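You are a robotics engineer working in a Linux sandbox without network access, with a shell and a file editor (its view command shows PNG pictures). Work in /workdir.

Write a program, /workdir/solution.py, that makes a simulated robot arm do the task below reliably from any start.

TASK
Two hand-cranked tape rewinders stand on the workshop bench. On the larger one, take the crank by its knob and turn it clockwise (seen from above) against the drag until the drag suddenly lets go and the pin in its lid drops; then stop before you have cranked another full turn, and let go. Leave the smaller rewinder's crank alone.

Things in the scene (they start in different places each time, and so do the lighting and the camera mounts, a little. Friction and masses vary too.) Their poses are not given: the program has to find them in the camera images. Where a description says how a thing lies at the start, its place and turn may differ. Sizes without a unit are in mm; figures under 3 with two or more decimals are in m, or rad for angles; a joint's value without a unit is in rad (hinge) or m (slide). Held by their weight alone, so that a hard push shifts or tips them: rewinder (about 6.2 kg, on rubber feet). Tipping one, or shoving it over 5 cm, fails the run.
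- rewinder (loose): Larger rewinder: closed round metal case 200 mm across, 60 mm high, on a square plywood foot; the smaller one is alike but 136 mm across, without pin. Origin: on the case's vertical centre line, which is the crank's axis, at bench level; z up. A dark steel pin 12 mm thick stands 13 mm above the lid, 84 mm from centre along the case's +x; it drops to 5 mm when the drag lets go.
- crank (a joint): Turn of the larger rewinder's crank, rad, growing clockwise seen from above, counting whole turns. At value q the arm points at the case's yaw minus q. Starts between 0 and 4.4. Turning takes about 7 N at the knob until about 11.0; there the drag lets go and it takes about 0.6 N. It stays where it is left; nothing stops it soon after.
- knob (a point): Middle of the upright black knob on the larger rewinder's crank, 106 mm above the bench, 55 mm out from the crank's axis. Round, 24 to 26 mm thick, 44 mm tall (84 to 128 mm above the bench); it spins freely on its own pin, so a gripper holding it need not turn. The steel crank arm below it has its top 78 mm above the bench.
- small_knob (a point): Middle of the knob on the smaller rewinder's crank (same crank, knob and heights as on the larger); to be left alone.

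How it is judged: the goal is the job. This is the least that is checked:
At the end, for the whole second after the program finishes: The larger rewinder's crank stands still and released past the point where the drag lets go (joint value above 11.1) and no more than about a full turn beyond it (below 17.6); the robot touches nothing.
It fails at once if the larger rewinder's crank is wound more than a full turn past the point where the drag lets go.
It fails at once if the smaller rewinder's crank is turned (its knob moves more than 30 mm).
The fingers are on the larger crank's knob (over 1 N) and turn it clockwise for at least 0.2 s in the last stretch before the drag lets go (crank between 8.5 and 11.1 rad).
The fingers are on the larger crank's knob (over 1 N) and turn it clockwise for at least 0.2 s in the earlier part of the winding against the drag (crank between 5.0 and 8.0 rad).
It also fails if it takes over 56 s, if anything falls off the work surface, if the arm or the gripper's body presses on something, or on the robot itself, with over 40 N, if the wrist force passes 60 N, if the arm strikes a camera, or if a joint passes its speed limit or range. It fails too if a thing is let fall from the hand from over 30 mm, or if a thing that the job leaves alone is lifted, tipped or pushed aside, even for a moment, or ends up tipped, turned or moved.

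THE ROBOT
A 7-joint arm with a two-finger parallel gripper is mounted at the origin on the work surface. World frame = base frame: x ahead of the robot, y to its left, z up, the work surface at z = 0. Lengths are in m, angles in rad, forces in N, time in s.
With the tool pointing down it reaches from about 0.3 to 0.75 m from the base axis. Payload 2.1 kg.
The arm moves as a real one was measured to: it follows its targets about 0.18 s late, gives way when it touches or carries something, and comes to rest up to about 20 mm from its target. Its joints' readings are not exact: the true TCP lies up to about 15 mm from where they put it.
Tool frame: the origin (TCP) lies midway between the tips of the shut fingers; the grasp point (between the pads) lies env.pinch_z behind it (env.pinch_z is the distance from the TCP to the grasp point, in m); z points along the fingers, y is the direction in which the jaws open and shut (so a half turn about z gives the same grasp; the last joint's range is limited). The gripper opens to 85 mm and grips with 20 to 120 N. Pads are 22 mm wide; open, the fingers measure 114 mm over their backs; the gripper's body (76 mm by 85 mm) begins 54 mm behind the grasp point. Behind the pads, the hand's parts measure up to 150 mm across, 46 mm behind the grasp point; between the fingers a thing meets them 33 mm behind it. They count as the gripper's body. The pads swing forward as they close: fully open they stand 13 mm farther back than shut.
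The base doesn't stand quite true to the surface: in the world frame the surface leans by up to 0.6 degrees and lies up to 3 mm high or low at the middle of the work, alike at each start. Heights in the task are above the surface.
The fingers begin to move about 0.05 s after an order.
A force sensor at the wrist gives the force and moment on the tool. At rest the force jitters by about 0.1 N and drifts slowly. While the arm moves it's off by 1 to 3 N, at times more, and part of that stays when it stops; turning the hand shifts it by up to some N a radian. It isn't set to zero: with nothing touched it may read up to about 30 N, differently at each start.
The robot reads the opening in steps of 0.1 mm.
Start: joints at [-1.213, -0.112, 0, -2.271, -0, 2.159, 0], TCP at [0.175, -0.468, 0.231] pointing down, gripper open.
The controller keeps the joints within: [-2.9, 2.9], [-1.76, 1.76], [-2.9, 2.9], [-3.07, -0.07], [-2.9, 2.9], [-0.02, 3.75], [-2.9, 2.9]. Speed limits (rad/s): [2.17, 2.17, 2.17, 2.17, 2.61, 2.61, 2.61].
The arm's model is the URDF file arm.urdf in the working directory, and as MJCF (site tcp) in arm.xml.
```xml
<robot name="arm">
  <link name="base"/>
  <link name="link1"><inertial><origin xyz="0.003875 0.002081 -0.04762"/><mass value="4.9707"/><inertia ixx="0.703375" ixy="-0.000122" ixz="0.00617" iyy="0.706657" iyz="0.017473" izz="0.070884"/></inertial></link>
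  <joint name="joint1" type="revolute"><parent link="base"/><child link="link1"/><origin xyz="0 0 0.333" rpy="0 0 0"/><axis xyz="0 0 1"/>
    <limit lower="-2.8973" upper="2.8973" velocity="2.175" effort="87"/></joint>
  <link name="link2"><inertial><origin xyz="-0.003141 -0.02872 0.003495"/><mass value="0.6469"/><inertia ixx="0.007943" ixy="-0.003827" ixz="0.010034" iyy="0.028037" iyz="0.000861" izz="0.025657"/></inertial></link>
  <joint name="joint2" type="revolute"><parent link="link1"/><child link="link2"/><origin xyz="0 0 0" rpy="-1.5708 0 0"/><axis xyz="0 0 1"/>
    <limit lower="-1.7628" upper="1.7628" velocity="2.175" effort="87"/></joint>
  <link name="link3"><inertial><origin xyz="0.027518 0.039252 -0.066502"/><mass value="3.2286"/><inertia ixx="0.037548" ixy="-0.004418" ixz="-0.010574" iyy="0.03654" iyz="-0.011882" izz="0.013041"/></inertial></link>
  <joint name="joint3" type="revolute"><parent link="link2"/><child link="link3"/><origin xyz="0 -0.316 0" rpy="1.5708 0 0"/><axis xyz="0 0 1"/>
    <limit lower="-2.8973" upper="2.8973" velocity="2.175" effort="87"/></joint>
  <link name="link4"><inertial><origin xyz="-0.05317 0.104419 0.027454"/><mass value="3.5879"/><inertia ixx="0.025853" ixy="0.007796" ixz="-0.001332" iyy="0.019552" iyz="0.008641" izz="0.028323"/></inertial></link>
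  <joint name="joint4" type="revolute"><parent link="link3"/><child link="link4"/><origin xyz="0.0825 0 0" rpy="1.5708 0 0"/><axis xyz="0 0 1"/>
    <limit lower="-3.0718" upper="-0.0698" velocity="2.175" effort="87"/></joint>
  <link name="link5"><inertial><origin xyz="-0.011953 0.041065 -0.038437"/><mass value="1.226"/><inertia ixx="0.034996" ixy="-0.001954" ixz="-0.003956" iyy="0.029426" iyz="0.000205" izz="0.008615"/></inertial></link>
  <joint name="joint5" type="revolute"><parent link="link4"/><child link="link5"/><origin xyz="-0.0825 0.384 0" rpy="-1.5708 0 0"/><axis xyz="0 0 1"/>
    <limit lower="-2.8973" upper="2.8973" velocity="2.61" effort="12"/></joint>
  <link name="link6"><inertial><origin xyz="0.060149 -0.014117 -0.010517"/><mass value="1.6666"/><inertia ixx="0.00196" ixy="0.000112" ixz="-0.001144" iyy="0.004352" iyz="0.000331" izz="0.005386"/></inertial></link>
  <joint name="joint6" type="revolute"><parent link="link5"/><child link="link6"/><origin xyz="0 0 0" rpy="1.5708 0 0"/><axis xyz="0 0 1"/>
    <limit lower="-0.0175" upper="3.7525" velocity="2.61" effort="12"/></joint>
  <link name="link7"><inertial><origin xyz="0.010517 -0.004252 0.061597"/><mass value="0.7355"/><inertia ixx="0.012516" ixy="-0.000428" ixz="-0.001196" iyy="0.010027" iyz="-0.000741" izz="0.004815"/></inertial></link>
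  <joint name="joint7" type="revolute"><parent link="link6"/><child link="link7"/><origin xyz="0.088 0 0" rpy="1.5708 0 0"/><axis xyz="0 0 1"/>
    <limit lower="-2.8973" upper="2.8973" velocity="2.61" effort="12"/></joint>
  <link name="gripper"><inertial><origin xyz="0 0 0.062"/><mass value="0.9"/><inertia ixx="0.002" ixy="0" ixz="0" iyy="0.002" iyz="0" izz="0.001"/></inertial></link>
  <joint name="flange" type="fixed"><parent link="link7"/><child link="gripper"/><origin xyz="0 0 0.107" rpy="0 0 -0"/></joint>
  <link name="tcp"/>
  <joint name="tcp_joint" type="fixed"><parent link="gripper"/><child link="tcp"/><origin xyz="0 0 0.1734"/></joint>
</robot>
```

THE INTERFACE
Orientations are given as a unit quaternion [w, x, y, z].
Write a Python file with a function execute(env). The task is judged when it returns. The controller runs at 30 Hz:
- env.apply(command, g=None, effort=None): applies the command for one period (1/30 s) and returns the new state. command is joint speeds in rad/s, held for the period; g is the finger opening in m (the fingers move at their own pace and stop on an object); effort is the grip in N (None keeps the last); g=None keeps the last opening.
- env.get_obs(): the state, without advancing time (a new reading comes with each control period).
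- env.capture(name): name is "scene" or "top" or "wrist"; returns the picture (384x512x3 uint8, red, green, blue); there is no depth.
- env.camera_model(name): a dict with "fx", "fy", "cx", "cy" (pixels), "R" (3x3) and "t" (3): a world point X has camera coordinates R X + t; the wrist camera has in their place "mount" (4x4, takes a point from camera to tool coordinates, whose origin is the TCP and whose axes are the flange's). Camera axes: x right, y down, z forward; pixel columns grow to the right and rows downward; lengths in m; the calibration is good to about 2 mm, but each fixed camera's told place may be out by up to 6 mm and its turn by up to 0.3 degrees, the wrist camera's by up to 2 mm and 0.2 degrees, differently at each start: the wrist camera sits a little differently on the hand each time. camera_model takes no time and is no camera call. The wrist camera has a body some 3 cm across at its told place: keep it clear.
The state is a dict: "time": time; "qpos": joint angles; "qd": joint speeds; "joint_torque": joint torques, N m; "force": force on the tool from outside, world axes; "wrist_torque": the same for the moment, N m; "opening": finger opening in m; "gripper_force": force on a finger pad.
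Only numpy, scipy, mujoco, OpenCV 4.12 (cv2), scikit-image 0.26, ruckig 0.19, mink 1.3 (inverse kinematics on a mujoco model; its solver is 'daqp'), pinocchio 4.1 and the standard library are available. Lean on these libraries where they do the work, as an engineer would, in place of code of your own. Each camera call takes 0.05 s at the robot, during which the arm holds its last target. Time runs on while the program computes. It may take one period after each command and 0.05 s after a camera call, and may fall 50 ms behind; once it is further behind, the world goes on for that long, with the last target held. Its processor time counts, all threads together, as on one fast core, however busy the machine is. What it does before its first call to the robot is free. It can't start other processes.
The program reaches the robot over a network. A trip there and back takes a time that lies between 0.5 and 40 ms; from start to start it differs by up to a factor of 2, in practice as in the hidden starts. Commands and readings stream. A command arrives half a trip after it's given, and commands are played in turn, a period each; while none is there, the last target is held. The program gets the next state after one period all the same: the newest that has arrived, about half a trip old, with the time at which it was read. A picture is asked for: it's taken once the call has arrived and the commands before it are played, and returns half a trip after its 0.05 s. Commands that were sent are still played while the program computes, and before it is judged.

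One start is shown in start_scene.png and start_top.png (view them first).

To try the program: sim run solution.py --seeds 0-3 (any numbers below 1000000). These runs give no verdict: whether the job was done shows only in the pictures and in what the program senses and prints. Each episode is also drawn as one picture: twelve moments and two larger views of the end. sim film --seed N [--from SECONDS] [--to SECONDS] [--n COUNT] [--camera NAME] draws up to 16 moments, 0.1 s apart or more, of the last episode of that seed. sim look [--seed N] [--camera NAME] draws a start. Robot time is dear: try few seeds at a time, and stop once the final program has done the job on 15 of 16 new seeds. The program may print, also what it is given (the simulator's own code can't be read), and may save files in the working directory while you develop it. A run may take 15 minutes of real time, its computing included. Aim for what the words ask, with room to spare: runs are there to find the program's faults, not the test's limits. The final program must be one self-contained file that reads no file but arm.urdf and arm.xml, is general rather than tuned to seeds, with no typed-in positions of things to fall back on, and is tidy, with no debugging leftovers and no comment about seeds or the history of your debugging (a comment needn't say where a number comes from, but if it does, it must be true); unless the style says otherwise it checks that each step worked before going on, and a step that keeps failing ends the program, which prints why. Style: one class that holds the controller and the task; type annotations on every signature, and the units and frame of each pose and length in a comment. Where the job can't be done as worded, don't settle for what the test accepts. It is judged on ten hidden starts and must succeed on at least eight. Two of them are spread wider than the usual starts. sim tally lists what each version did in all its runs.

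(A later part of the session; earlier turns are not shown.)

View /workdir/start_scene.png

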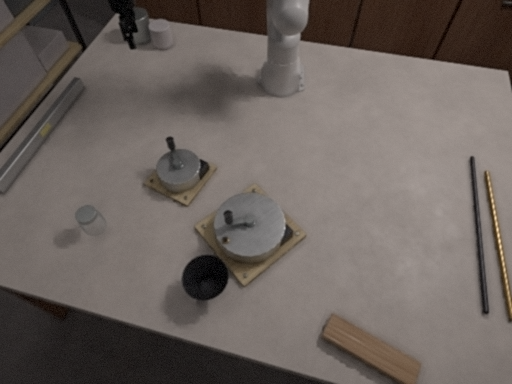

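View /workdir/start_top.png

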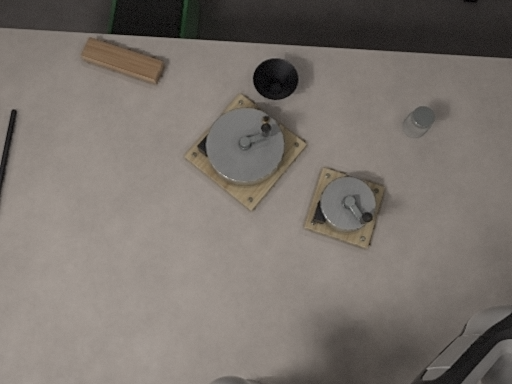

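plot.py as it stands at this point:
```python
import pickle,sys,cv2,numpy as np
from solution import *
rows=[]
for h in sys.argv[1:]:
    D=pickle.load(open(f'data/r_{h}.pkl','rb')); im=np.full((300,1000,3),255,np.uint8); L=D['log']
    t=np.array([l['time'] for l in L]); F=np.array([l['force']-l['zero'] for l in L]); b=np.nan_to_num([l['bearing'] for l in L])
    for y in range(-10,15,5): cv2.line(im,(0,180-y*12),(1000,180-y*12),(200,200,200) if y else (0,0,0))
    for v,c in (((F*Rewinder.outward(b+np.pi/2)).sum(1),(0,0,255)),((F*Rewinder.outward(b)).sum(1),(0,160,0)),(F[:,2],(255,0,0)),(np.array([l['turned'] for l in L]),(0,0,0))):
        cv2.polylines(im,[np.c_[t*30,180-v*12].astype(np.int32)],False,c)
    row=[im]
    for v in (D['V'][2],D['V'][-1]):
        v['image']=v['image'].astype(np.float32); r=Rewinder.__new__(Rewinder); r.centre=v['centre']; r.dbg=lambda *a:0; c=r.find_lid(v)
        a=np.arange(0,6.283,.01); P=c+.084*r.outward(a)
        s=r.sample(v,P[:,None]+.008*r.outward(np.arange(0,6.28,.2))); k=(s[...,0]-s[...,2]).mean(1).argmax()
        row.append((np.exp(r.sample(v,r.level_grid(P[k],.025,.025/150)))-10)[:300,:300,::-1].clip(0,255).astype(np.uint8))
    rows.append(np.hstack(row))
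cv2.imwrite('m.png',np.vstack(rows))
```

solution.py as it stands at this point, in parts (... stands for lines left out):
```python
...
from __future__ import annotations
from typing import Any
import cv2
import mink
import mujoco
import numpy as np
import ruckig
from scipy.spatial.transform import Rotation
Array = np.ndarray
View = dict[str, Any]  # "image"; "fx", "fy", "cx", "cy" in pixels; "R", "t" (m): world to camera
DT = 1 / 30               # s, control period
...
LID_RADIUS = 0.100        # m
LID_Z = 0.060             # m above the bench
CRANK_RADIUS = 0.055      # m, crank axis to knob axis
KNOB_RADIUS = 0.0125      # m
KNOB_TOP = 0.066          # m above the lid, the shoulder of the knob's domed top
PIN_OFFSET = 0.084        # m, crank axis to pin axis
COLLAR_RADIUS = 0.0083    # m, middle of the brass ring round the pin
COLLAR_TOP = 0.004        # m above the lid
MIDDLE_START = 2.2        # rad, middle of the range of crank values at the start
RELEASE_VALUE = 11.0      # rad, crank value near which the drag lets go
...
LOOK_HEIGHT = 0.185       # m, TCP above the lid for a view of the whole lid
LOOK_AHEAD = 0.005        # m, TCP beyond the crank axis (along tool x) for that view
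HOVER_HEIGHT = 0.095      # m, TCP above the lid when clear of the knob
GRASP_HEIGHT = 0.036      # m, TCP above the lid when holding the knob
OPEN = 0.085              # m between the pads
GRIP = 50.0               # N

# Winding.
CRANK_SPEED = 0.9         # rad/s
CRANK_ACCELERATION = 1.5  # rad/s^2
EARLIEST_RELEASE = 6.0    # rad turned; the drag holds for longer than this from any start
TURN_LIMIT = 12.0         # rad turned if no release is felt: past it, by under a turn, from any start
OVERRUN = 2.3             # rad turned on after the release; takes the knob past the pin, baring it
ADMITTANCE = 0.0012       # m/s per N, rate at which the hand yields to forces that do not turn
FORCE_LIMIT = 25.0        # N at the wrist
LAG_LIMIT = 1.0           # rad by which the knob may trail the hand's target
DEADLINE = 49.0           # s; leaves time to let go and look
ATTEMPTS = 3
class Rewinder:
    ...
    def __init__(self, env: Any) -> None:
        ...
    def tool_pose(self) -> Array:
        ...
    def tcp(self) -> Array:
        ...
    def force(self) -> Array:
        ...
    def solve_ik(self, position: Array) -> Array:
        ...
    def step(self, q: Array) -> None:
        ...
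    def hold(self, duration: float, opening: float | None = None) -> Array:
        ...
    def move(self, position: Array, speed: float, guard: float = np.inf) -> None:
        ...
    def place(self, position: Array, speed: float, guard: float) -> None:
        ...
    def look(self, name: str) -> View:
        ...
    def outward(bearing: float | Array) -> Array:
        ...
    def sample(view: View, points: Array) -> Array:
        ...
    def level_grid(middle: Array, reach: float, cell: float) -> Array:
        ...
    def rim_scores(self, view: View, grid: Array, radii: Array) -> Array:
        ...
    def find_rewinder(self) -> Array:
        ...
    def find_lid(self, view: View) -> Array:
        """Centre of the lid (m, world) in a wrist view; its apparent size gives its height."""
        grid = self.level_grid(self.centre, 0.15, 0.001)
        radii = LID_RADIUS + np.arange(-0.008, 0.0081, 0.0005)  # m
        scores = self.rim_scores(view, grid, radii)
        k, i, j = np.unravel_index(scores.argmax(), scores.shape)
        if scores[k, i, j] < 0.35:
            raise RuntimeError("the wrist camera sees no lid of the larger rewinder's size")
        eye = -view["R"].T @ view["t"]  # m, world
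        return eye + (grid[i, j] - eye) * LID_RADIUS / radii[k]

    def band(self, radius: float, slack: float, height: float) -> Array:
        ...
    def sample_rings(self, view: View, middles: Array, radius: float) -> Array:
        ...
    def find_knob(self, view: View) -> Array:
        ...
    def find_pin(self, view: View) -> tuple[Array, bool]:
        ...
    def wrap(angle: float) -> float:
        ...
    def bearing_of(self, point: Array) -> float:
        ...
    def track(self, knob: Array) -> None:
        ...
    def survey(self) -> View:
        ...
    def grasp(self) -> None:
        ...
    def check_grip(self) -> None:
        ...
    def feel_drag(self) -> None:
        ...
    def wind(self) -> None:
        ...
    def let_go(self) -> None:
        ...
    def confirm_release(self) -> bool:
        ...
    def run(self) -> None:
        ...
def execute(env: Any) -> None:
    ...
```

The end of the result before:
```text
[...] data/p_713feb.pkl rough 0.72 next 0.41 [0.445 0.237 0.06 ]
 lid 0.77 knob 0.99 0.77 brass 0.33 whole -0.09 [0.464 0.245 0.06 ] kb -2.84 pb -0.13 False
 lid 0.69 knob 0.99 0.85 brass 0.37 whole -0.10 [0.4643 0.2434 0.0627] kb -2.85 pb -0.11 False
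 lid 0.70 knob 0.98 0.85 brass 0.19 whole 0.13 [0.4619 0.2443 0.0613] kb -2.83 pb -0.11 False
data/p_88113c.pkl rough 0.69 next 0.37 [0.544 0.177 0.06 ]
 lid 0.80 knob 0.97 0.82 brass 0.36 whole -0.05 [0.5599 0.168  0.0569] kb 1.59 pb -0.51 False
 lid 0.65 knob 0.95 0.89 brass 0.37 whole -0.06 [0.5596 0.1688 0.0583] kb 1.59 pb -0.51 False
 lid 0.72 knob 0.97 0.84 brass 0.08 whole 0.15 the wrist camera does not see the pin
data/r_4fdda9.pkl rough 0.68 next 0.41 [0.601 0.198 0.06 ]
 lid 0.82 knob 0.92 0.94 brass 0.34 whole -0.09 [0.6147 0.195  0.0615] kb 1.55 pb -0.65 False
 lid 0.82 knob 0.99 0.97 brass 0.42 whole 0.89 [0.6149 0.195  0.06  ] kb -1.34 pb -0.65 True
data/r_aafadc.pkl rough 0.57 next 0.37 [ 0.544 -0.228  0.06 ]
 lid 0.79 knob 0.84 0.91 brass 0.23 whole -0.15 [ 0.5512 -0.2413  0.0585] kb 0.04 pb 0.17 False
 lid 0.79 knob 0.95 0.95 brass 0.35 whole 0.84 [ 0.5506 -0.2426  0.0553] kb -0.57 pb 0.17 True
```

```bash
cd /workdir; sed -i 's/scores\[k, i, j\] < 0.35/scores[k, i, j] < 0.45/' solution.py
python3 - <<'E'
s=open('solution.py').read()
s=s.replace("# rad turned if no release is felt: past it, by under a turn, from any start","# rad turned if no release is felt; under a turn past it from any start")
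open('solution.py','w').write(s)
E
cat solution.py tail.py > dev.py; for s in 3 9 12; do sim run dev.py --seeds $s; done; python3 plot.py $(ls data | grep ^r_ | cut -c3-8); python3 off.py data/r_*; sim film --seed 9 --from 5 --to 26 --n 12 --camera wrist
```

View /workdir/m.png

```text
seed 3: ran (28.06 s, 0.91 s of it while the program computed)
  peaks (forces smoothed over 0.04 s; joint_speed as a share of its limit): {'wrist_N': 8.04, 'joint_speed': 0.53}
  printed:
    The drag of 4.2 N let go after 10.48 rad.
    The crank stands at 13.41 rad after turning 12.88 rad; the pin is down.
    Done.
    log 849f9c
seed 3 drawn, picture: /workdir/pics/film_9_3.png
1 run
seed 9: ran (26.12 s, 1.05 s of it while the program computed)
  peaks (forces smoothed over 0.04 s; joint_speed as a share of its limit): {'wrist_N': 7.2, 'joint_speed': 0.53}
  printed:
    The drag of 4.2 N let go after 9.01 rad.
    The crank stands at 13.32 rad after turning 11.37 rad; the pin is down.
    Done.
    log 9fcf80
seed 9 drawn, picture: /workdir/pics/film_10_9.png
1 run
seed 12: ran (24.27 s, 0.96 s of it while the program computed)
  peaks (forces smoothed over 0.04 s; joint_speed as a share of its limit): {'wrist_N': 7.32, 'joint_speed': 0.53}
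  printed:
    The drag of 4.1 N let go after 7.28 rad.
    The crank stands at 13.50 rad after turning 9.77 rad; the pin is down.
    Done.
    log c37b2c
seed 12 drawn, picture: /workdir/pics/film_11_12.png
1 run
data/r_849f9c.pkl rough 0.71 next 0.39 [ 0.505 -0.111  0.06 ]
 lid 0.81 knob 0.93 0.89 brass 0.35 whole -0.06 [ 0.515 -0.118  0.06 ] kb -0.72 pb -0.19 False
 lid 0.82 knob 0.93 0.89 brass 0.42 whole 0.83 [ 0.5143 -0.1181  0.0584] kb -1.03 pb -0.19 True
data/r_9fcf80.pkl rough 0.66 next 0.37 [ 0.625 -0.12   0.06 ]
 lid 0.76 knob 0.91 0.70 brass 0.22 whole -0.03 [ 0.632 -0.131  0.06 ] kb -1.27 pb 0.68 False
 lid 0.76 knob 0.94 0.66 brass 0.30 whole 0.88 [ 0.6323 -0.1312  0.0584] kb -0.07 pb 0.69 True
data/r_c37b2c.pkl rough 0.61 next 0.39 [ 0.622 -0.21   0.06 ]
 lid 0.83 knob 0.92 0.90 brass 0.32 whole -0.10 [ 0.634 -0.225  0.06 ] kb 1.93 pb -0.62 False
 lid 0.82 knob 0.99 0.81 brass 0.39 whole 0.81 [ 0.634 -0.225  0.06 ] kb -1.55 pb -0.62 True
picture: /workdir/pics/part_0_9.png
```

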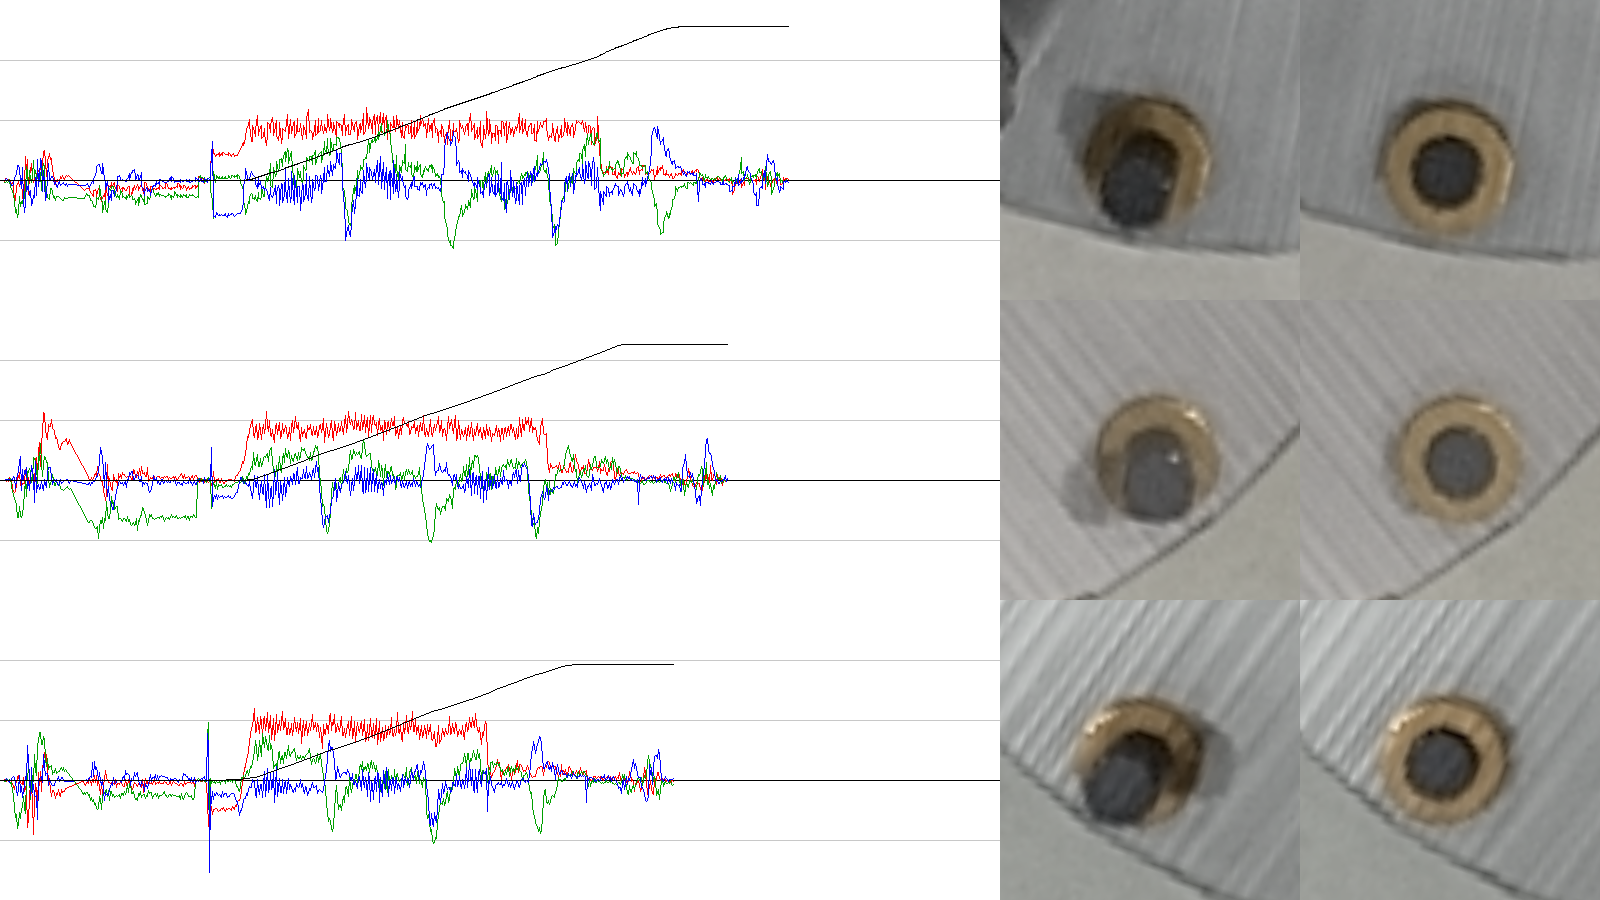

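View /workdir/pics/part_0_9.png

```bash
cd /workdir; cat solution.py - > inj.py <<'E'

_f=Rewinder.feel_drag; _s=[0]
def f(self):
    _f(self)
    if _s[0]==0 and self.turned>3: _s[0]=1; raise RuntimeError("injected slip")
    if _s[0]==1 and self.turned>6.3: _s[0]=2; self.released_at=6.0; self.goal=7.0; print("injected false release")
Rewinder.feel_drag=f
E
sim run inj.py --seeds 6
python3 - <<'E'
from solution import *
class E:
    def get_obs(s): return dict(qpos=np.array([-1.213,-.112,0,-2.271,0,2.159,0]),force=np.zeros(3))
for rad in (.3,.35,.5,.68,.72,.75,.78):
  for h in (-.9,0,.9):
    r=Rewinder(E()); r.attitude=Rotation.from_euler("xz",[np.pi,h]).as_matrix(); c=rad*r.outward(h)+(0,0,.06)
    try:
        r.q_target=r.solve_ik(c+r.attitude@(LOOK_AHEAD,0,-LOOK_HEIGHT)); st='look ok'
        for a in np.arange(0,6.3,.2): r.q_target=r.solve_ik(c+.06*r.outward(a)+(0,0,.036))
        print(rad,h,'ok',end='; ')
    except RuntimeError as e: print(rad,h,e)
E
cat solution.py
```

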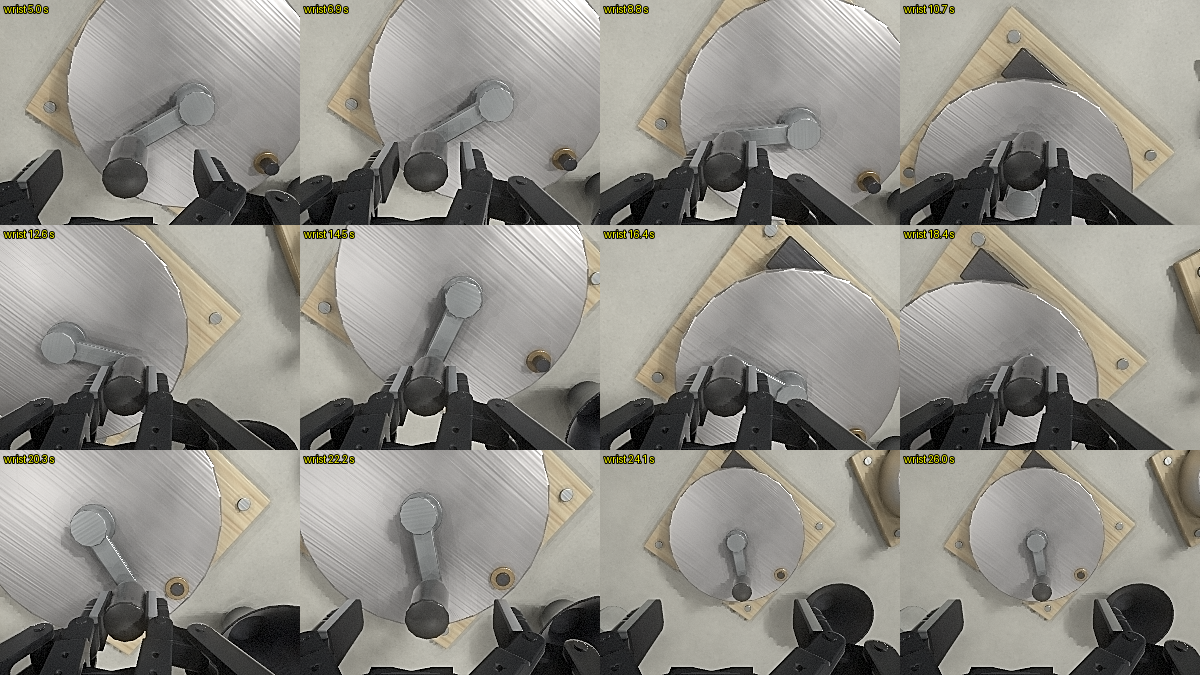

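```text
seed 6: ran (47.26 s, 1.9 s of it while the program computed)
  peaks (forces smoothed over 0.04 s; joint_speed as a share of its limit): {'wrist_N': 6.93, 'joint_speed': 0.53}
  printed:
    Attempt 1: injected slip.
    injected false release
    The crank stands at 7.57 rad after turning 7.01 rad; the pin is up.
    The crank stands at 13.34 rad after turning 12.77 rad; the pin is down.
    Done.
seed 6 drawn, picture: /workdir/pics/film_12_6.png
1 run
0.3 -0.9 [ 0.236 -0.201  0.096] is out of reach
0.3 0 [0.298 0.06  0.096] is out of reach
0.3 0.9 [0.142 0.276 0.096] is out of reach
0.35 -0.9 [ 0.216 -0.214  0.096] is out of reach
0.35 0 [0.306 0.041 0.096] is out of reach
0.35 0.9 [0.16  0.259 0.096] is out of reach
0.5 -0.9 ok; 0.5 0 ok; 0.5 0.9 ok; 0.68 -0.9 ok; 0.68 0 ok; 0.68 0.9 ok; 0.72 -0.9 ok; 0.72 0 ok; 0.72 0.9 ok; 0.75 -0.9 [ 0.494 -0.641  0.096] is out of reach
0.75 0 [0.81  0.    0.096] is out of reach
0.75 0.9 [0.516 0.621 0.096] is out of reach
0.78 -0.9 [ 0.488 -0.615  0.245] is out of reach
0.78 0 [0.785 0.    0.245] is out of reach
0.78 0.9 [0.488 0.615 0.245] is out of reach
"""Wind the larger tape rewinder clockwise until its drag lets go, then let go of it.

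Lengths are in m, angles in rad, forces in N and times in s. Positions are in the world
(base) frame unless a comment says otherwise. A bearing is an angle about world z,
anticlockwise from +x; "turned" is the crank's clockwise travel since the start.
"""
from __future__ import annotations

from typing import Any

import cv2
import mink
import mujoco
import numpy as np
import ruckig
from scipy.spatial.transform import Rotation

Array = np.ndarray
View = dict[str, Any]  # "image"; "fx", "fy", "cx", "cy" in pixels; "R", "t" (m): world to camera

DT = 1 / 30               # s, control period

# The larger rewinder.
LID_RADIUS = 0.100        # m
LID_Z = 0.060             # m above the bench
CRANK_RADIUS = 0.055      # m, crank axis to knob axis
KNOB_RADIUS = 0.0125      # m
KNOB_TOP = 0.066          # m above the lid, the shoulder of the knob's domed top
PIN_OFFSET = 0.084        # m, crank axis to pin axis
COLLAR_RADIUS = 0.0083    # m, middle of the brass ring round the pin
COLLAR_TOP = 0.004        # m above the lid
MIDDLE_START = 2.2        # rad, middle of the range of crank values at the start
RELEASE_VALUE = 11.0      # rad, crank value near which the drag lets go

# The hand.
LOOK_HEIGHT = 0.185       # m, TCP above the lid for a view of the whole lid
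LOOK_AHEAD = 0.005        # m, TCP beyond the crank axis (along tool x) for that view
HOVER_HEIGHT = 0.095      # m, TCP above the lid when clear of the knob
GRASP_HEIGHT = 0.036      # m, TCP above the lid when holding the knob
OPEN = 0.085              # m between the pads
GRIP = 50.0               # N

# Winding.
CRANK_SPEED = 0.9         # rad/s
CRANK_ACCELERATION = 1.5  # rad/s^2
EARLIEST_RELEASE = 6.0    # rad turned; the drag holds for longer than this from any start
TURN_LIMIT = 12.0         # rad turned if no release is felt; under a turn past it from any start
OVERRUN = 2.3             # rad turned on after the release; takes the knob past the pin, baring it
ADMITTANCE = 0.0012       # m/s per N, rate at which the hand yields to forces that do not turn
FORCE_LIMIT = 25.0        # N at the wrist
LAG_LIMIT = 1.0           # rad by which the knob may trail the hand's target
DEADLINE = 49.0           # s; leaves time to let go and look
ATTEMPTS = 3


class Rewinder:
    """Arm controller, perception and the steps of the task. A failed step raises RuntimeError."""

    def __init__(self, env: Any) -> None:
        self.env = env
        model = mujoco.MjModel.from_xml_path("arm.xml")
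        self.kinematics = mink.Configuration(model)
        self.tool_task = mink.FrameTask("tcp", "site", position_cost=1.0, orientation_cost=0.5)
        self.elbow_task = mink.PostureTask(model, cost=0.05 * np.eye(7)[2])
        self.elbow_task.set_target(np.zeros(7))
        self.limits = [mink.ConfigurationLimit(model, min_distance_from_limits=0.08)]
        self.obs = env.get_obs()
        self.q_target = np.array(self.obs["qpos"])  # rad, the joint targets commanded so far
        self.target = self.tcp()                    # m, world: commanded TCP position
        self.attitude = self.tool_pose()[:3, :3]    # commanded rotation, tool to world
        self.force_zero = np.array(self.obs["force"])  # N, world: reading with nothing touched
        self.centre = np.full(3, np.nan)            # m, world: crank axis at the lid's level
        self.bearing = np.nan                       # rad: of the knob about the crank axis
        self.turned = 0.0                           # rad
        self.drag_log: list[tuple[float, float]] = []  # (rad turned, N against the turning)
        self.released_at: float | None = None       # rad turned when the drag let go
        self.goal = TURN_LIMIT                      # rad turned at which to stop

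    # ---------------------------------------------------------------- arm

    def tool_pose(self) -> Array:
        """Measured 4x4 transform from tool to world, m."""
        self.kinematics.update(self.obs["qpos"])
        return self.kinematics.get_transform_frame_to_world("tcp", "site").as_matrix()

    def tcp(self) -> Array:
        """Measured TCP position, m, world."""
        return self.tool_pose()[:3, 3]

    def force(self) -> Array:
        """Force on the tool from outside, N, world."""
        return self.obs["force"] - self.force_zero

    def solve_ik(self, position: Array) -> Array:
        """Joint angles (rad) for the TCP at `position` (m, world) in the commanded attitude."""
        rotation = mink.SO3.from_matrix(self.attitude)
        self.tool_task.set_target(mink.SE3.from_rotation_and_translation(rotation, position))
        self.kinematics.update(self.q_target)
        for _ in range(80):
            change = mink.solve_ik(self.kinematics, [self.tool_task, self.elbow_task], 1.0,
                                   "daqp", damping=1e-4, limits=self.limits)
            self.kinematics.integrate_inplace(change, 0.2 / max(0.2, np.abs(change).max()))
            if np.linalg.norm(self.tool_task.compute_error(self.kinematics)) < 2e-4:
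                return self.kinematics.q
        raise RuntimeError(f"{np.round(position, 3)} is out of reach")

    def step(self, q: Array) -> None:
        """Move the joint targets towards `q` (rad) for one period, at up to 1.5 rad/s."""
        speed = (q - self.q_target) / DT
        speed *= 1.5 / max(1.5, np.abs(speed).max())
        self.obs = self.env.apply(speed)
        self.q_target = self.q_target + speed * DT

    def hold(self, duration: float, opening: float | None = None) -> Array:
        """Keep still for `duration` (s), the fingers going to `opening` (m).

        Returns the mean raw wrist force, N, world.
        """
        forces = []
        for _ in range(round(duration / DT)):
            self.obs = self.env.apply(np.zeros(7), g=opening, effort=GRIP)
            forces.append(self.obs["force"])
        return np.mean(forces, axis=0)

    def move(self, position: Array, speed: float, guard: float = np.inf) -> None:
        """Take the TCP target to `position` (m, world) at a joint speed of up to `speed` (rad/s).

        Fails if the wrist force changes by more than `guard` (N) on the way.
        """
        plan = ruckig.InputParameter(7)
        plan.current_position = self.q_target
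        plan.target_position = self.solve_ik(position)
        plan.max_velocity, plan.max_acceleration, plan.max_jerk = [speed] * 7, [2.5] * 7, [12.0] * 7
        path = ruckig.Trajectory(7)
        ruckig.Ruckig(7).calculate(plan, path)
        force_before = self.force()
        for t in np.arange(DT, path.duration + DT, DT):
            self.step(np.array(path.at_time(min(t, path.duration))[0]))
            if np.linalg.norm(self.force() - force_before) > guard:
                raise RuntimeError("the hand met something on its way")
        self.target = np.array(position)

    def place(self, position: Array, speed: float, guard: float) -> None:
        """`move` to `position` (m, world), then take out the error with which the arm stops."""
        self.move(position, speed, guard)
        self.hold(0.35)
        for _ in range(2):
            error = position - self.tcp()  # m, world
            if np.linalg.norm(error) < 0.002:
                break
            self.move(self.target + error, speed, guard)
            self.hold(0.3)

    # ---------------------------------------------------------------- perception

    def look(self, name: str) -> View:
        """A picture from the named camera, with the camera's model in the world frame."""
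        view = dict(self.env.camera_model(name), image=self.env.capture(name).astype(np.float32))
        self.obs = self.env.get_obs()
        if "mount" in view:
            world_to_camera = np.linalg.inv(self.tool_pose() @ view["mount"])
            view["R"], view["t"] = world_to_camera[:3, :3], world_to_camera[:3, 3]
        return view

    @staticmethod
    def outward(bearing: float | Array) -> Array:
        """Level unit vectors (..., 3), world, at the given bearings."""
        return np.stack([np.cos(bearing), np.sin(bearing), np.zeros_like(bearing)], axis=-1)

    @staticmethod
    def sample(view: View, points: Array) -> Array:
        """Log colours (n, m, 3) seen at `points` (n, m, 3; m, world)."""
        seen = points @ view["R"].T + view["t"]  # m, camera frame
        pixels = seen[..., :2] / seen[..., 2:] * (view["fx"], view["fy"]) + (view["cx"], view["cy"])
        colours = cv2.remap(view["image"], pixels.astype(np.float32), None, cv2.INTER_LINEAR,
                            borderMode=cv2.BORDER_REPLICATE)
        return np.log(colours + 10)

    @staticmethod
    def level_grid(middle: Array, reach: float, cell: float) -> Array:
        """Level square of points `cell` (m) apart, `reach` (m) each way of `middle` (m, world)."""
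        ticks = np.arange(-round(reach / cell), round(reach / cell) + 1) * cell
        x, y = np.meshgrid(ticks, ticks, indexing="ij")
        return middle + np.stack([x, y, np.zeros_like(x)], axis=-1)

    def rim_scores(self, view: View, grid: Array, radii: Array) -> Array:
        """Share (up to 1) of a circle that runs along edges, by radius (m) and grid centre."""
        cell = grid[1, 0, 0] - grid[0, 0, 0]  # m
        plan = cv2.GaussianBlur(self.sample(view, grid), (0, 0), 0.8)
        slope = (cv2.Sobel(plan, -1, 0, 1) + 1j * cv2.Sobel(plan, -1, 1, 0)) / 8
        # Squaring doubles the slope's angle, so that light and dark rims count alike.
        edges = (slope ** 2).mean(axis=-1) / ((np.abs(slope) ** 2).mean(axis=-1) + 0.015 ** 2)
        offsets = self.level_grid(np.zeros(3), radii.max() + 3 * cell, cell) @ (1, 1j, 0)
        scores = []
        for radius in radii:
            ring = np.exp(-((np.abs(offsets) - radius) / cell) ** 2)
            ring = ring / ring.sum() * np.exp(2j * np.angle(offsets))
            scores.append(cv2.filter2D(edges.real, -1, ring.real)
                          + cv2.filter2D(edges.imag, -1, ring.imag))
        return np.array(scores)

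    def find_rewinder(self) -> Array:
        """Rough centre of the larger lid (m, world), where both fixed cameras see its rim."""
        grid = self.level_grid(np.array([0.4, 0.0, LID_Z]), 0.6, 0.003)  # covers the arm's reach
        score = np.mean([self.rim_scores(self.look(name), grid, np.array([LID_RADIUS]))[0]
                         for name in ("top", "scene")], axis=0)
        if score.max() < 0.3:
            raise RuntimeError("the larger rewinder is not in the fixed cameras' pictures")
        return grid[np.unravel_index(score.argmax(), score.shape)]

    def find_lid(self, view: View) -> Array:
        """Centre of the lid (m, world) in a wrist view; its apparent size gives its height."""
        grid = self.level_grid(self.centre, 0.15, 0.001)
        radii = LID_RADIUS + np.arange(-0.008, 0.0081, 0.0005)  # m
        scores = self.rim_scores(view, grid, radii)
        k, i, j = np.unravel_index(scores.argmax(), scores.shape)
        if scores[k, i, j] < 0.45:
            raise RuntimeError("the wrist camera sees no lid of the larger rewinder's size")
        eye = -view["R"].T @ view["t"]  # m, world
        return eye + (grid[i, j] - eye) * LID_RADIUS / radii[k]

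    def band(self, radius: float, slack: float, height: float) -> Array:
        """Points (n, 3; m, world) `radius` +- `slack` from the axis and `height` above the lid."""
        offsets = self.level_grid(np.zeros(3), radius + slack, 0.001).reshape(-1, 3)
        offsets = offsets[np.abs(np.linalg.norm(offsets, axis=1) - radius) < slack]
        return self.centre + (0, 0, height) + offsets

    def sample_rings(self, view: View, middles: Array, radius: float) -> Array:
        """Log colours (n, 32, 3) on level circles of `radius` (m) round `middles` (m, world)."""
        around = self.outward(np.linspace(0, 2 * np.pi, 32, endpoint=False))
        return self.sample(view, middles[:, None] + radius * around)

    def find_knob(self, view: View) -> Array:
        """Top of the knob (m, world) in a wrist view: a dark disc on the crank's circle."""
        tops = self.band(CRANK_RADIUS, 0.005, KNOB_TOP)
        core, inside, outside = (
            self.sample_rings(view, tops, radius).mean(axis=-1)
            for radius in (KNOB_RADIUS / 2, KNOB_RADIUS - 0.0012, KNOB_RADIUS + 0.0012))
        outline = np.tanh((outside - inside) / 0.25).mean(axis=1)
        darkness = np.median(core) - np.hstack([core, inside]).mean(axis=1)
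        best = np.argmax(outline + np.minimum(darkness, 0.5))
        if outline[best] < 0.4 or darkness[best] < 0.15:
            raise RuntimeError("the wrist camera does not see the knob")
        return tops[best]

    def find_pin(self, view: View) -> tuple[Array, bool]:
        """The pin's collar (m, world) in a wrist view, and whether the pin is down.

        Seen at a slant, a raised pin hides part of the brass collar; a dropped one does not.
        """
        middles = self.band(PIN_OFFSET, 0.003, COLLAR_TOP)
        brass = self.sample_rings(view, middles, COLLAR_RADIUS) @ (1, 0, -1)  # red over blue
        brass -= np.median(brass)
        best = brass.mean(axis=1).argmax()
        if brass[best].mean() < 0.1:
            raise RuntimeError("the wrist camera does not see the pin")
        return middles[best], bool(np.percentile(brass[best], 5) > 0.4 * np.median(brass[best]))

    # ---------------------------------------------------------------- task

    @staticmethod
    def wrap(angle: float) -> float:
        """The same angle within [-pi, pi), rad."""
        return (angle + np.pi) % (2 * np.pi) - np.pi

    def bearing_of(self, point: Array) -> float:
        """Bearing (rad) of `point` (m, world) about the crank axis."""
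        return float(np.arctan2(point[1] - self.centre[1], point[0] - self.centre[0]))

    def track(self, knob: Array) -> None:
        """Update the crank's bearing and count of turning from the knob's position (m, world)."""
        bearing = self.bearing_of(knob)
        if not np.isnan(self.bearing):
            self.turned += self.wrap(self.bearing - bearing)
        self.bearing = bearing

    def survey(self) -> View:
        """Look at the whole lid from above; measure the crank's axis and bearing."""
        heading = np.arctan2(self.centre[1], self.centre[0])
        self.attitude = Rotation.from_euler("xz", [np.pi, heading]).as_matrix()
        for sideways in (0.0, 0.03, -0.03):  # m along tool y
            self.move(self.centre + self.attitude @ (LOOK_AHEAD, sideways, -LOOK_HEIGHT), 1.1)
            self.hold(0.6)
            view = self.look("wrist")
            try:
                self.centre = self.find_lid(view)
                self.track(self.find_knob(view))
                return view
            except RuntimeError as fault:
                print(f"View discarded: {fault}.")
        raise RuntimeError("no wrist view shows both the lid and the knob")

    def grasp(self) -> None:
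        """Come down over the knob and close on it."""
        knob = self.centre + CRANK_RADIUS * self.outward(self.bearing)  # m, world, at lid level
        self.move(knob + (0, 0, HOVER_HEIGHT), 0.6)
        self.hold(0.3)
        self.place(knob + (0, 0, GRASP_HEIGHT), 0.2, guard=10.0)
        self.force_zero = self.hold(0.2)
        self.hold(1.0, opening=0.0)
        self.check_grip()

    def check_grip(self) -> None:
        """Fail unless the knob is between the pads and the wrist force is moderate."""
        if abs(self.obs["opening"] - 2 * KNOB_RADIUS) > 0.006:
            raise RuntimeError(f"the knob is not held (opening {self.obs['opening']:.4f} m)")
        if np.linalg.norm(self.force()) > FORCE_LIMIT:
            raise RuntimeError(f"the crank binds (force {np.round(self.force(), 1)} N)")

    def feel_drag(self) -> None:
        """Log the force against the turning; once it has halved, set where to stop."""
        drag = float(self.force() @ self.outward(self.bearing + np.pi / 2))
        self.drag_log.append((self.turned, drag))
        if self.turned < EARLIEST_RELEASE or self.released_at is not None:
            return
        turned, drags = np.array(self.drag_log).T
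        window = 0.8  # rad
        winding = np.median(drags[turned < EARLIEST_RELEASE])
        if np.median(drags[turned > self.turned - window]) < 0.5 * winding:
            self.released_at = self.turned - window / 2
            self.goal = self.released_at + OVERRUN
            print(f"The drag of {winding:.1f} N let go after {self.released_at:.2f} rad.")

    def wind(self) -> None:
        """Lead the knob clockwise round its circle until it is safely past the release."""
        lead = self.bearing  # rad: bearing of the TCP target
        pivot = self.target - CRANK_RADIUS * self.outward(lead)  # m, world: centre of its circle
        radius = CRANK_RADIUS  # m
        speed = 0.0  # rad/s
        while (remaining := self.goal - self.turned) > 0:
            braking = np.sqrt(2 * CRANK_ACCELERATION * max(remaining - 0.15, 0.01))
            speed = min(speed + CRANK_ACCELERATION * DT, CRANK_SPEED, braking)
            lead -= speed * DT
            radial = self.outward(self.bearing)
            give = ADMITTANCE * DT * self.force()  # m, world
            radius = np.clip(radius + give @ radial, CRANK_RADIUS - 0.015, CRANK_RADIUS + 0.015)
            pivot += 0.5 * (give @ radial) * radial + (0, 0, 0.5 * give[2])
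            self.target = pivot + radius * self.outward(lead)
            self.step(self.solve_ik(self.target))
            self.track(self.tcp())
            self.check_grip()
            self.feel_drag()
            if self.wrap(self.bearing - lead) > LAG_LIMIT:
                raise RuntimeError("the crank does not follow the hand")
            if self.obs["time"] > DEADLINE:
                raise RuntimeError("time ran out while winding")

    def let_go(self) -> None:
        """Open the fingers and lift the hand clear of the knob."""
        self.hold(0.4)
        self.hold(0.9, opening=OPEN)
        self.move(np.append(self.tcp()[:2], self.centre[2] + HOVER_HEIGHT), 0.4)

    def confirm_release(self) -> bool:
        """Look again. True if the crank is past the release; False if it needs more winding."""
        view = self.survey()
        if self.turned < self.goal - 0.5:
            return False
        pin, pin_down = self.find_pin(view)
        start = self.bearing_of(pin) - self.bearing - self.turned  # rad, give or take whole turns
        value = MIDDLE_START + self.wrap(start - MIDDLE_START) + self.turned  # rad
        print(f"The crank stands at {value:.2f} rad after turning {self.turned:.2f} rad; "
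              f"the pin is {'down' if pin_down else 'up'}.")
        if value < RELEASE_VALUE + 1.0:
            self.goal = self.turned + RELEASE_VALUE + OVERRUN - value
            return False
        if value > RELEASE_VALUE + 2 * np.pi:
            raise RuntimeError("the crank is over a turn past the release")
        if not pin_down:
            raise RuntimeError("the crank is past the release, but the pin does not look down")
        return True

    def run(self) -> None:
        """Find the rewinder, then grasp, wind, let go and check, starting over after a fault."""
        self.centre = self.find_rewinder()
        self.survey()
        for attempt in range(1, ATTEMPTS + 1):
            try:
                self.grasp()
                self.wind()
            except RuntimeError as fault:
                print(f"Attempt {attempt}: {fault}.")
            self.let_go()
            if self.confirm_release():
                return
            if self.obs["time"] > DEADLINE - 6.0:
                raise RuntimeError("no time is left for another attempt")
        raise RuntimeError(f"the winding is unfinished after {ATTEMPTS} attempts")


def execute(env: Any) -> None:
    """Do the task and print how it ended."""
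    try:
        Rewinder(env).run()
        print("Done.")
    except RuntimeError as fault:
        print(f"Stopped: {fault}.")
```

```bash
cd /workdir; python3 - <<'E'
from solution import *
class E:
    def get_obs(s): return dict(qpos=np.array([-1.213,-.112,0,-2.271,0,2.159,0]),force=np.zeros(3))
r=Rewinder(E()); r.attitude=Rotation.from_euler("xz",[np.pi,0]).as_matrix()
for x in (.36,.33,.31,.30,.28):
    try: r.q_target=r.solve_ik(np.array([x,0,.096]))
    except RuntimeError as e: print(e)
    print(x,r.kinematics.q.round(2))
E
sed -i 's/^DEADLINE = 49.0/DEADLINE = 48.0/' solution.py; sim run solution.py --seeds 100-105
```

```text
0.36 [-0.   -0.26  0.   -2.84  0.    2.59 -0.  ]
0.33 [-0.   -0.35  0.   -2.93 -0.    2.58 -0.  ]
[0.31  0.    0.096] is out of reach
0.31 [-0.   -0.42 -0.   -2.99 -0.    2.57  0.  ]
[0.3   0.    0.096] is out of reach
0.3 [-0.   -0.43 -0.   -2.99 -0.    2.55  0.  ]
[0.28  0.    0.096] is out of reach
0.28 [-0.   -0.45 -0.   -2.99 -0.    2.51  0.  ]
seed 100: ran (27.67 s, 0.92 s of it while the program computed)
  peaks (forces smoothed over 0.04 s; joint_speed as a share of its limit): {'wrist_N': 8.26, 'joint_speed': 0.53}
  printed:
    The drag of 4.2 N let go after 10.07 rad.
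    The crank stands at 13.26 rad after turning 12.41 rad; the pin is down.
    Done.
seed 101: ran (27.36 s, 0.89 s of it while the program computed)
  peaks (forces smoothed over 0.04 s; joint_speed as a share of its limit): {'wrist_N': 7.44, 'joint_speed': 0.53}
  printed:
    The drag of 4.4 N let go after 10.06 rad.
    The crank stands at 13.42 rad after turning 12.44 rad; the pin is down.
    Done.
seed 102: ran (27.69 s, 0.91 s of it while the program computed)
  peaks (forces smoothed over 0.04 s; joint_speed as a share of its limit): {'wrist_N': 9.57, 'joint_speed': 0.53}
  printed:
    The drag of 4.1 N let go after 9.79 rad.
    The crank stands at 13.22 rad after turning 12.11 rad; the pin is down.
    Done.
seed 103: ran (26.37 s, 0.89 s of it while the program computed)
  peaks (forces smoothed over 0.04 s; joint_speed as a share of its limit): {'wrist_N': 8.13, 'joint_speed': 0.51}
  printed:
    The drag of 4.2 N let go after 9.04 rad.
    The crank stands at 13.36 rad after turning 11.43 rad; the pin is down.
    Done.
seed 104: ran (25.01 s, 0.92 s of it while the program computed)
  peaks (forces smoothed over 0.04 s; joint_speed as a share of its limit): {'wrist_N': 8.11, 'joint_speed': 0.53}
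  printed:
    The drag of 4.0 N let go after 7.38 rad.
    The crank stands at 13.44 rad after turning 9.84 rad; the pin is down.
    Done.
seed 105: ran (27.25 s, 0.89 s of it while the program computed)
  peaks (forces smoothed over 0.04 s; joint_speed as a share of its limit): {'wrist_N': 7.31, 'joint_speed': 0.53}
  printed:
    The drag of 4.1 N let go after 9.65 rad.
    The crank stands at 13.30 rad after turning 12.03 rad; the pin is down.
    Done.
seed 100 drawn, picture: /workdir/pics/film_18_100.png
seed 101 drawn, picture: /workdir/pics/film_18_101.png
seed 102 drawn, picture: /workdir/pics/film_18_102.png
seed 103 drawn, picture: /workdir/pics/film_18_103.png
seed 104 drawn, picture: /workdir/pics/film_18_104.png
seed 105 drawn, picture: /workdir/pics/film_18_105.png
6 run
```

```bash
cd /workdir; sim run solution.py --seeds 106-110 | grep -v drawn;  sim run solution.py --seeds 111-115 | grep -v drawn; sim tally; python3 -c "
import cv2,numpy as np,glob
I=[cv2.resize(cv2.imread(glob.glob(f'pics/film_*_{s}.png')[0])[675:,:600],(440,333),interpolation=cv2.INTER_AREA) for s in range(100,116)]
cv2.imwrite('m.png',np.vstack([np.hstack(I[r*4:r*4+4]) for r in range(4)]))"
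```

View /workdir/m.png

```text
seed 106: ran (28.15 s, 0.92 s of it while the program computed)
  peaks (forces smoothed over 0.04 s; joint_speed as a share of its limit): {'wrist_N': 8.04, 'joint_speed': 0.53}
  printed:
    The drag of 4.2 N let go after 10.74 rad.
    The crank stands at 13.36 rad after turning 13.11 rad; the pin is down.
    Done.
seed 107: ran (24.97 s, 0.92 s of it while the program computed)
  peaks (forces smoothed over 0.04 s; joint_speed as a share of its limit): {'wrist_N': 7.78, 'joint_speed': 0.53}
  printed:
    The drag of 4.0 N let go after 7.43 rad.
    The crank stands at 13.43 rad after turning 9.85 rad; the pin is down.
    Done.
seed 108: ran (25.97 s, 0.95 s of it while the program computed)
  peaks (forces smoothed over 0.04 s; joint_speed as a share of its limit): {'wrist_N': 7.48, 'joint_speed': 0.53}
  printed:
    The drag of 4.1 N let go after 8.23 rad.
    The crank stands at 13.41 rad after turning 10.68 rad; the pin is down.
    Done.
seed 109: ran (23.12 s, 0.96 s of it while the program computed)
  peaks (forces smoothed over 0.04 s; joint_speed as a share of its limit): {'wrist_N': 7.95, 'joint_speed': 0.53}
  printed:
    The drag of 4.1 N let go after 6.59 rad.
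    The crank stands at 13.31 rad after turning 8.94 rad; the pin is down.
    Done.
seed 110: ran (26.35 s, 0.89 s of it while the program computed)
  peaks (forces smoothed over 0.04 s; joint_speed as a share of its limit): {'wrist_N': 7.6, 'joint_speed': 0.53}
  printed:
    The drag of 4.2 N let go after 9.06 rad.
    The crank stands at 13.43 rad after turning 11.46 rad; the pin is down.
    Done.
5 run
seed 111: ran (28.0 s, 1.03 s of it while the program computed)
  peaks (forces smoothed over 0.04 s; joint_speed as a share of its limit): {'wrist_N': 8.24, 'joint_speed': 0.53}
  printed:
    The drag of 4.3 N let go after 10.08 rad.
    The crank stands at 13.35 rad after turning 12.47 rad; the pin is down.
    Done.
seed 112: ran (25.59 s, 1.02 s of it while the program computed)
  peaks (forces smoothed over 0.04 s; joint_speed as a share of its limit): {'wrist_N': 8.22, 'joint_speed': 0.53}
  printed:
    The drag of 4.2 N let go after 7.81 rad.
    The crank stands at 13.42 rad after turning 10.27 rad; the pin is down.
    Done.
seed 113: ran (26.07 s, 0.97 s of it while the program computed)
  peaks (forces smoothed over 0.04 s; joint_speed as a share of its limit): {'wrist_N': 7.57, 'joint_speed': 0.53}
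  printed:
    The drag of 4.2 N let go after 7.89 rad.
    The crank stands at 13.36 rad after turning 10.26 rad; the pin is down.
    Done.
seed 114: ran (27.98 s, 0.98 s of it while the program computed)
  peaks (forces smoothed over 0.04 s; joint_speed as a share of its limit): {'wrist_N': 7.35, 'joint_speed': 0.52}
  printed:
    The drag of 4.2 N let go after 10.52 rad.
    The crank stands at 13.41 rad after turning 12.89 rad; the pin is down.
    Done.
seed 115: ran (26.09 s, 0.9 s of it while the program computed)
  peaks (forces smoothed over 0.04 s; joint_speed as a share of its limit): {'wrist_N': 7.36, 'joint_speed': 0.53}
  printed:
    The drag of 4.1 N let go after 9.09 rad.
    The crank stands at 13.40 rad after turning 11.48 rad; the pin is down.
    Done.
5 run
version 1, probe.py: 2 runs, on seeds 0-1; peak wrist force 0 N, highest fall 0 mm, largest shift of a thing to be left alone 0 mm
version 2, probe2.py: 4 runs, on seeds 9-12; peak wrist force 2 N, highest fall 0 mm, largest shift of a thing to be left alone 0 mm
version 3, dev.py: 2 runs, on seeds 0-1; peak wrist force 8 N, highest fall 0 mm, largest shift of a thing to be left alone 0 mm
version 4, dev.py: 3 runs, on seeds 3,9,12; peak wrist force 8 N, highest fall 0 mm, largest shift of a thing to be left alone 0 mm
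version 5, inj.py: 1 runs, on seeds 6; peak wrist force 7 N, highest fall 0 mm, largest shift of a thing to be left alone 0 mm
version 6, solution.py as it stands: 16 runs, on seeds 100-115; peak wrist force 10 N, highest fall 0 mm, largest shift of a thing to be left alone 0 mm
```

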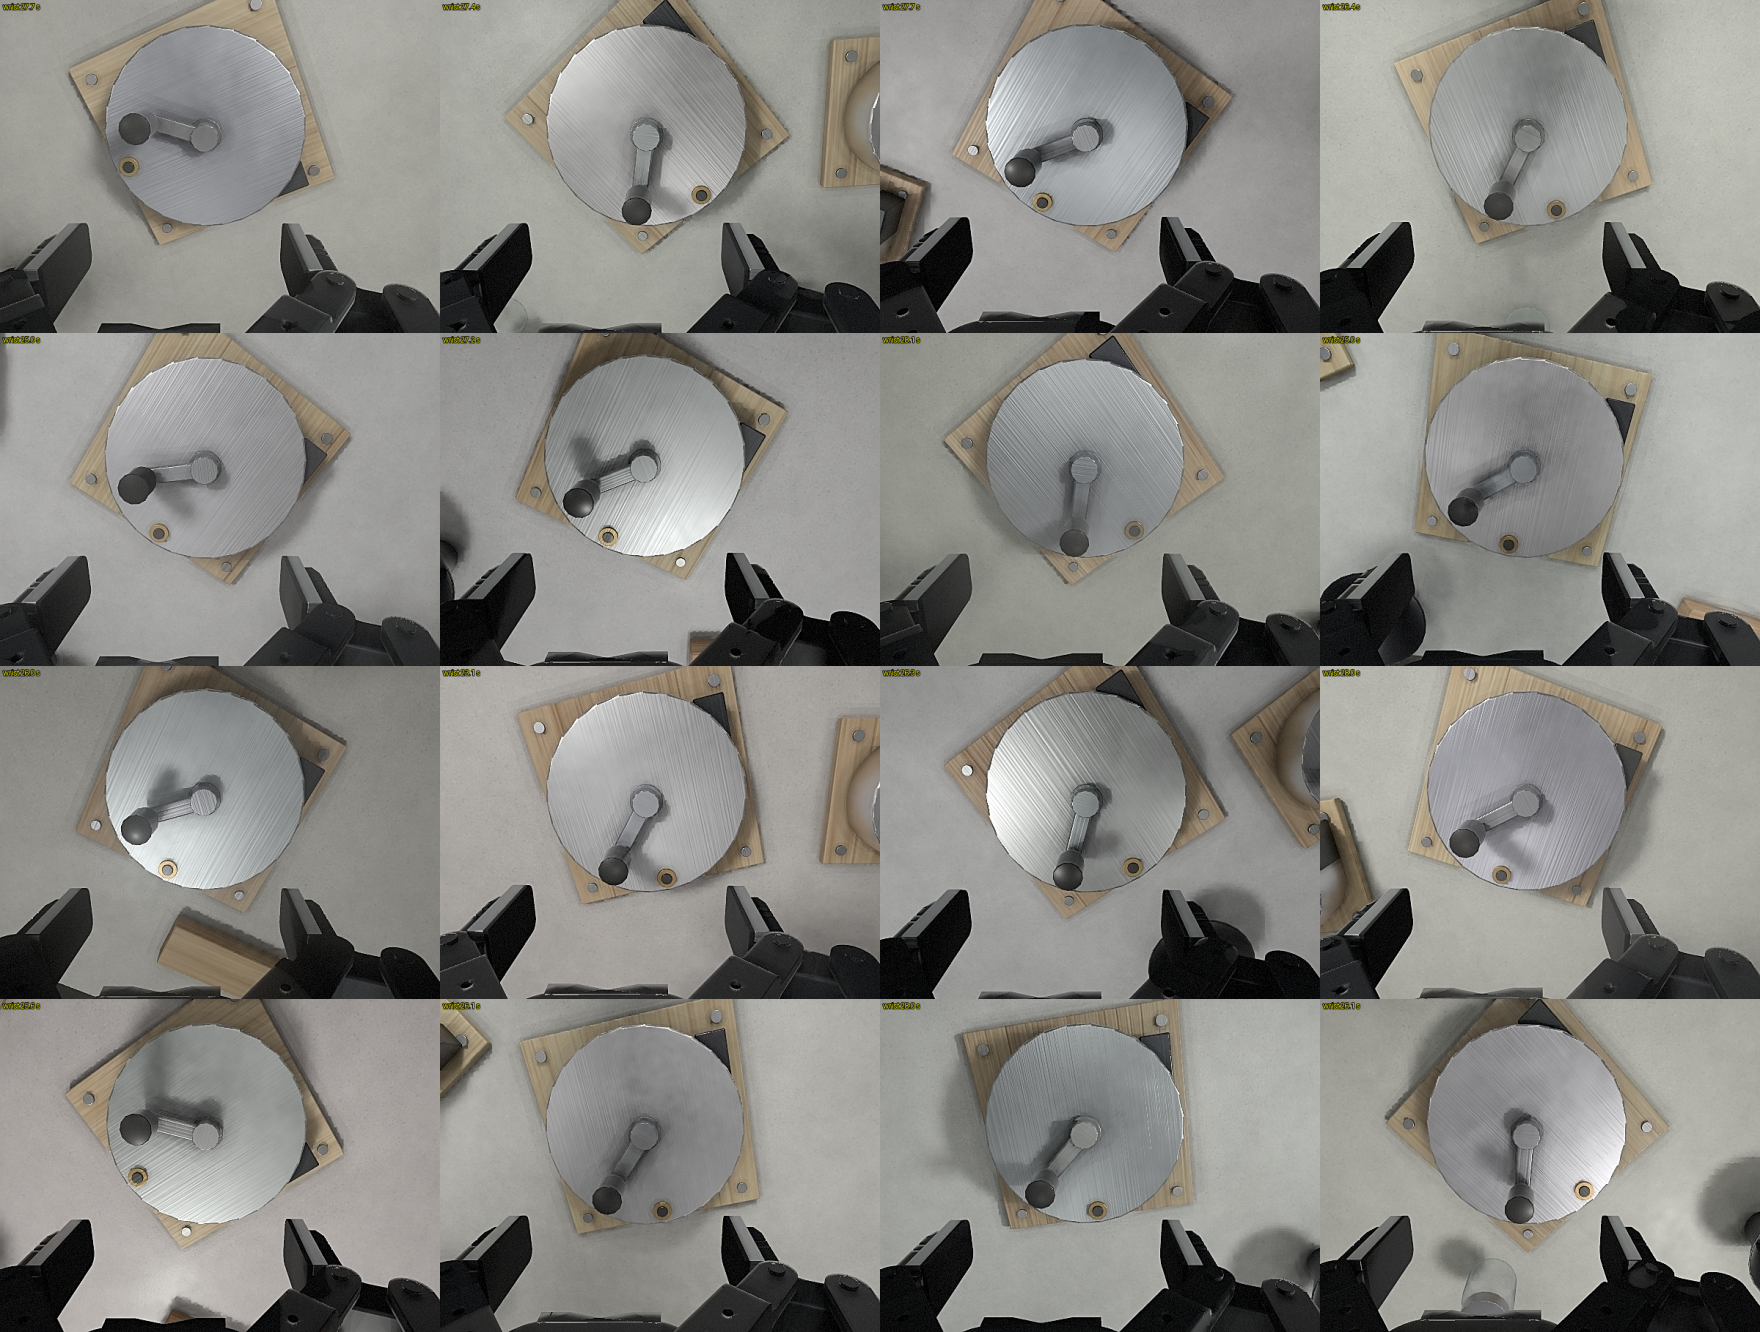

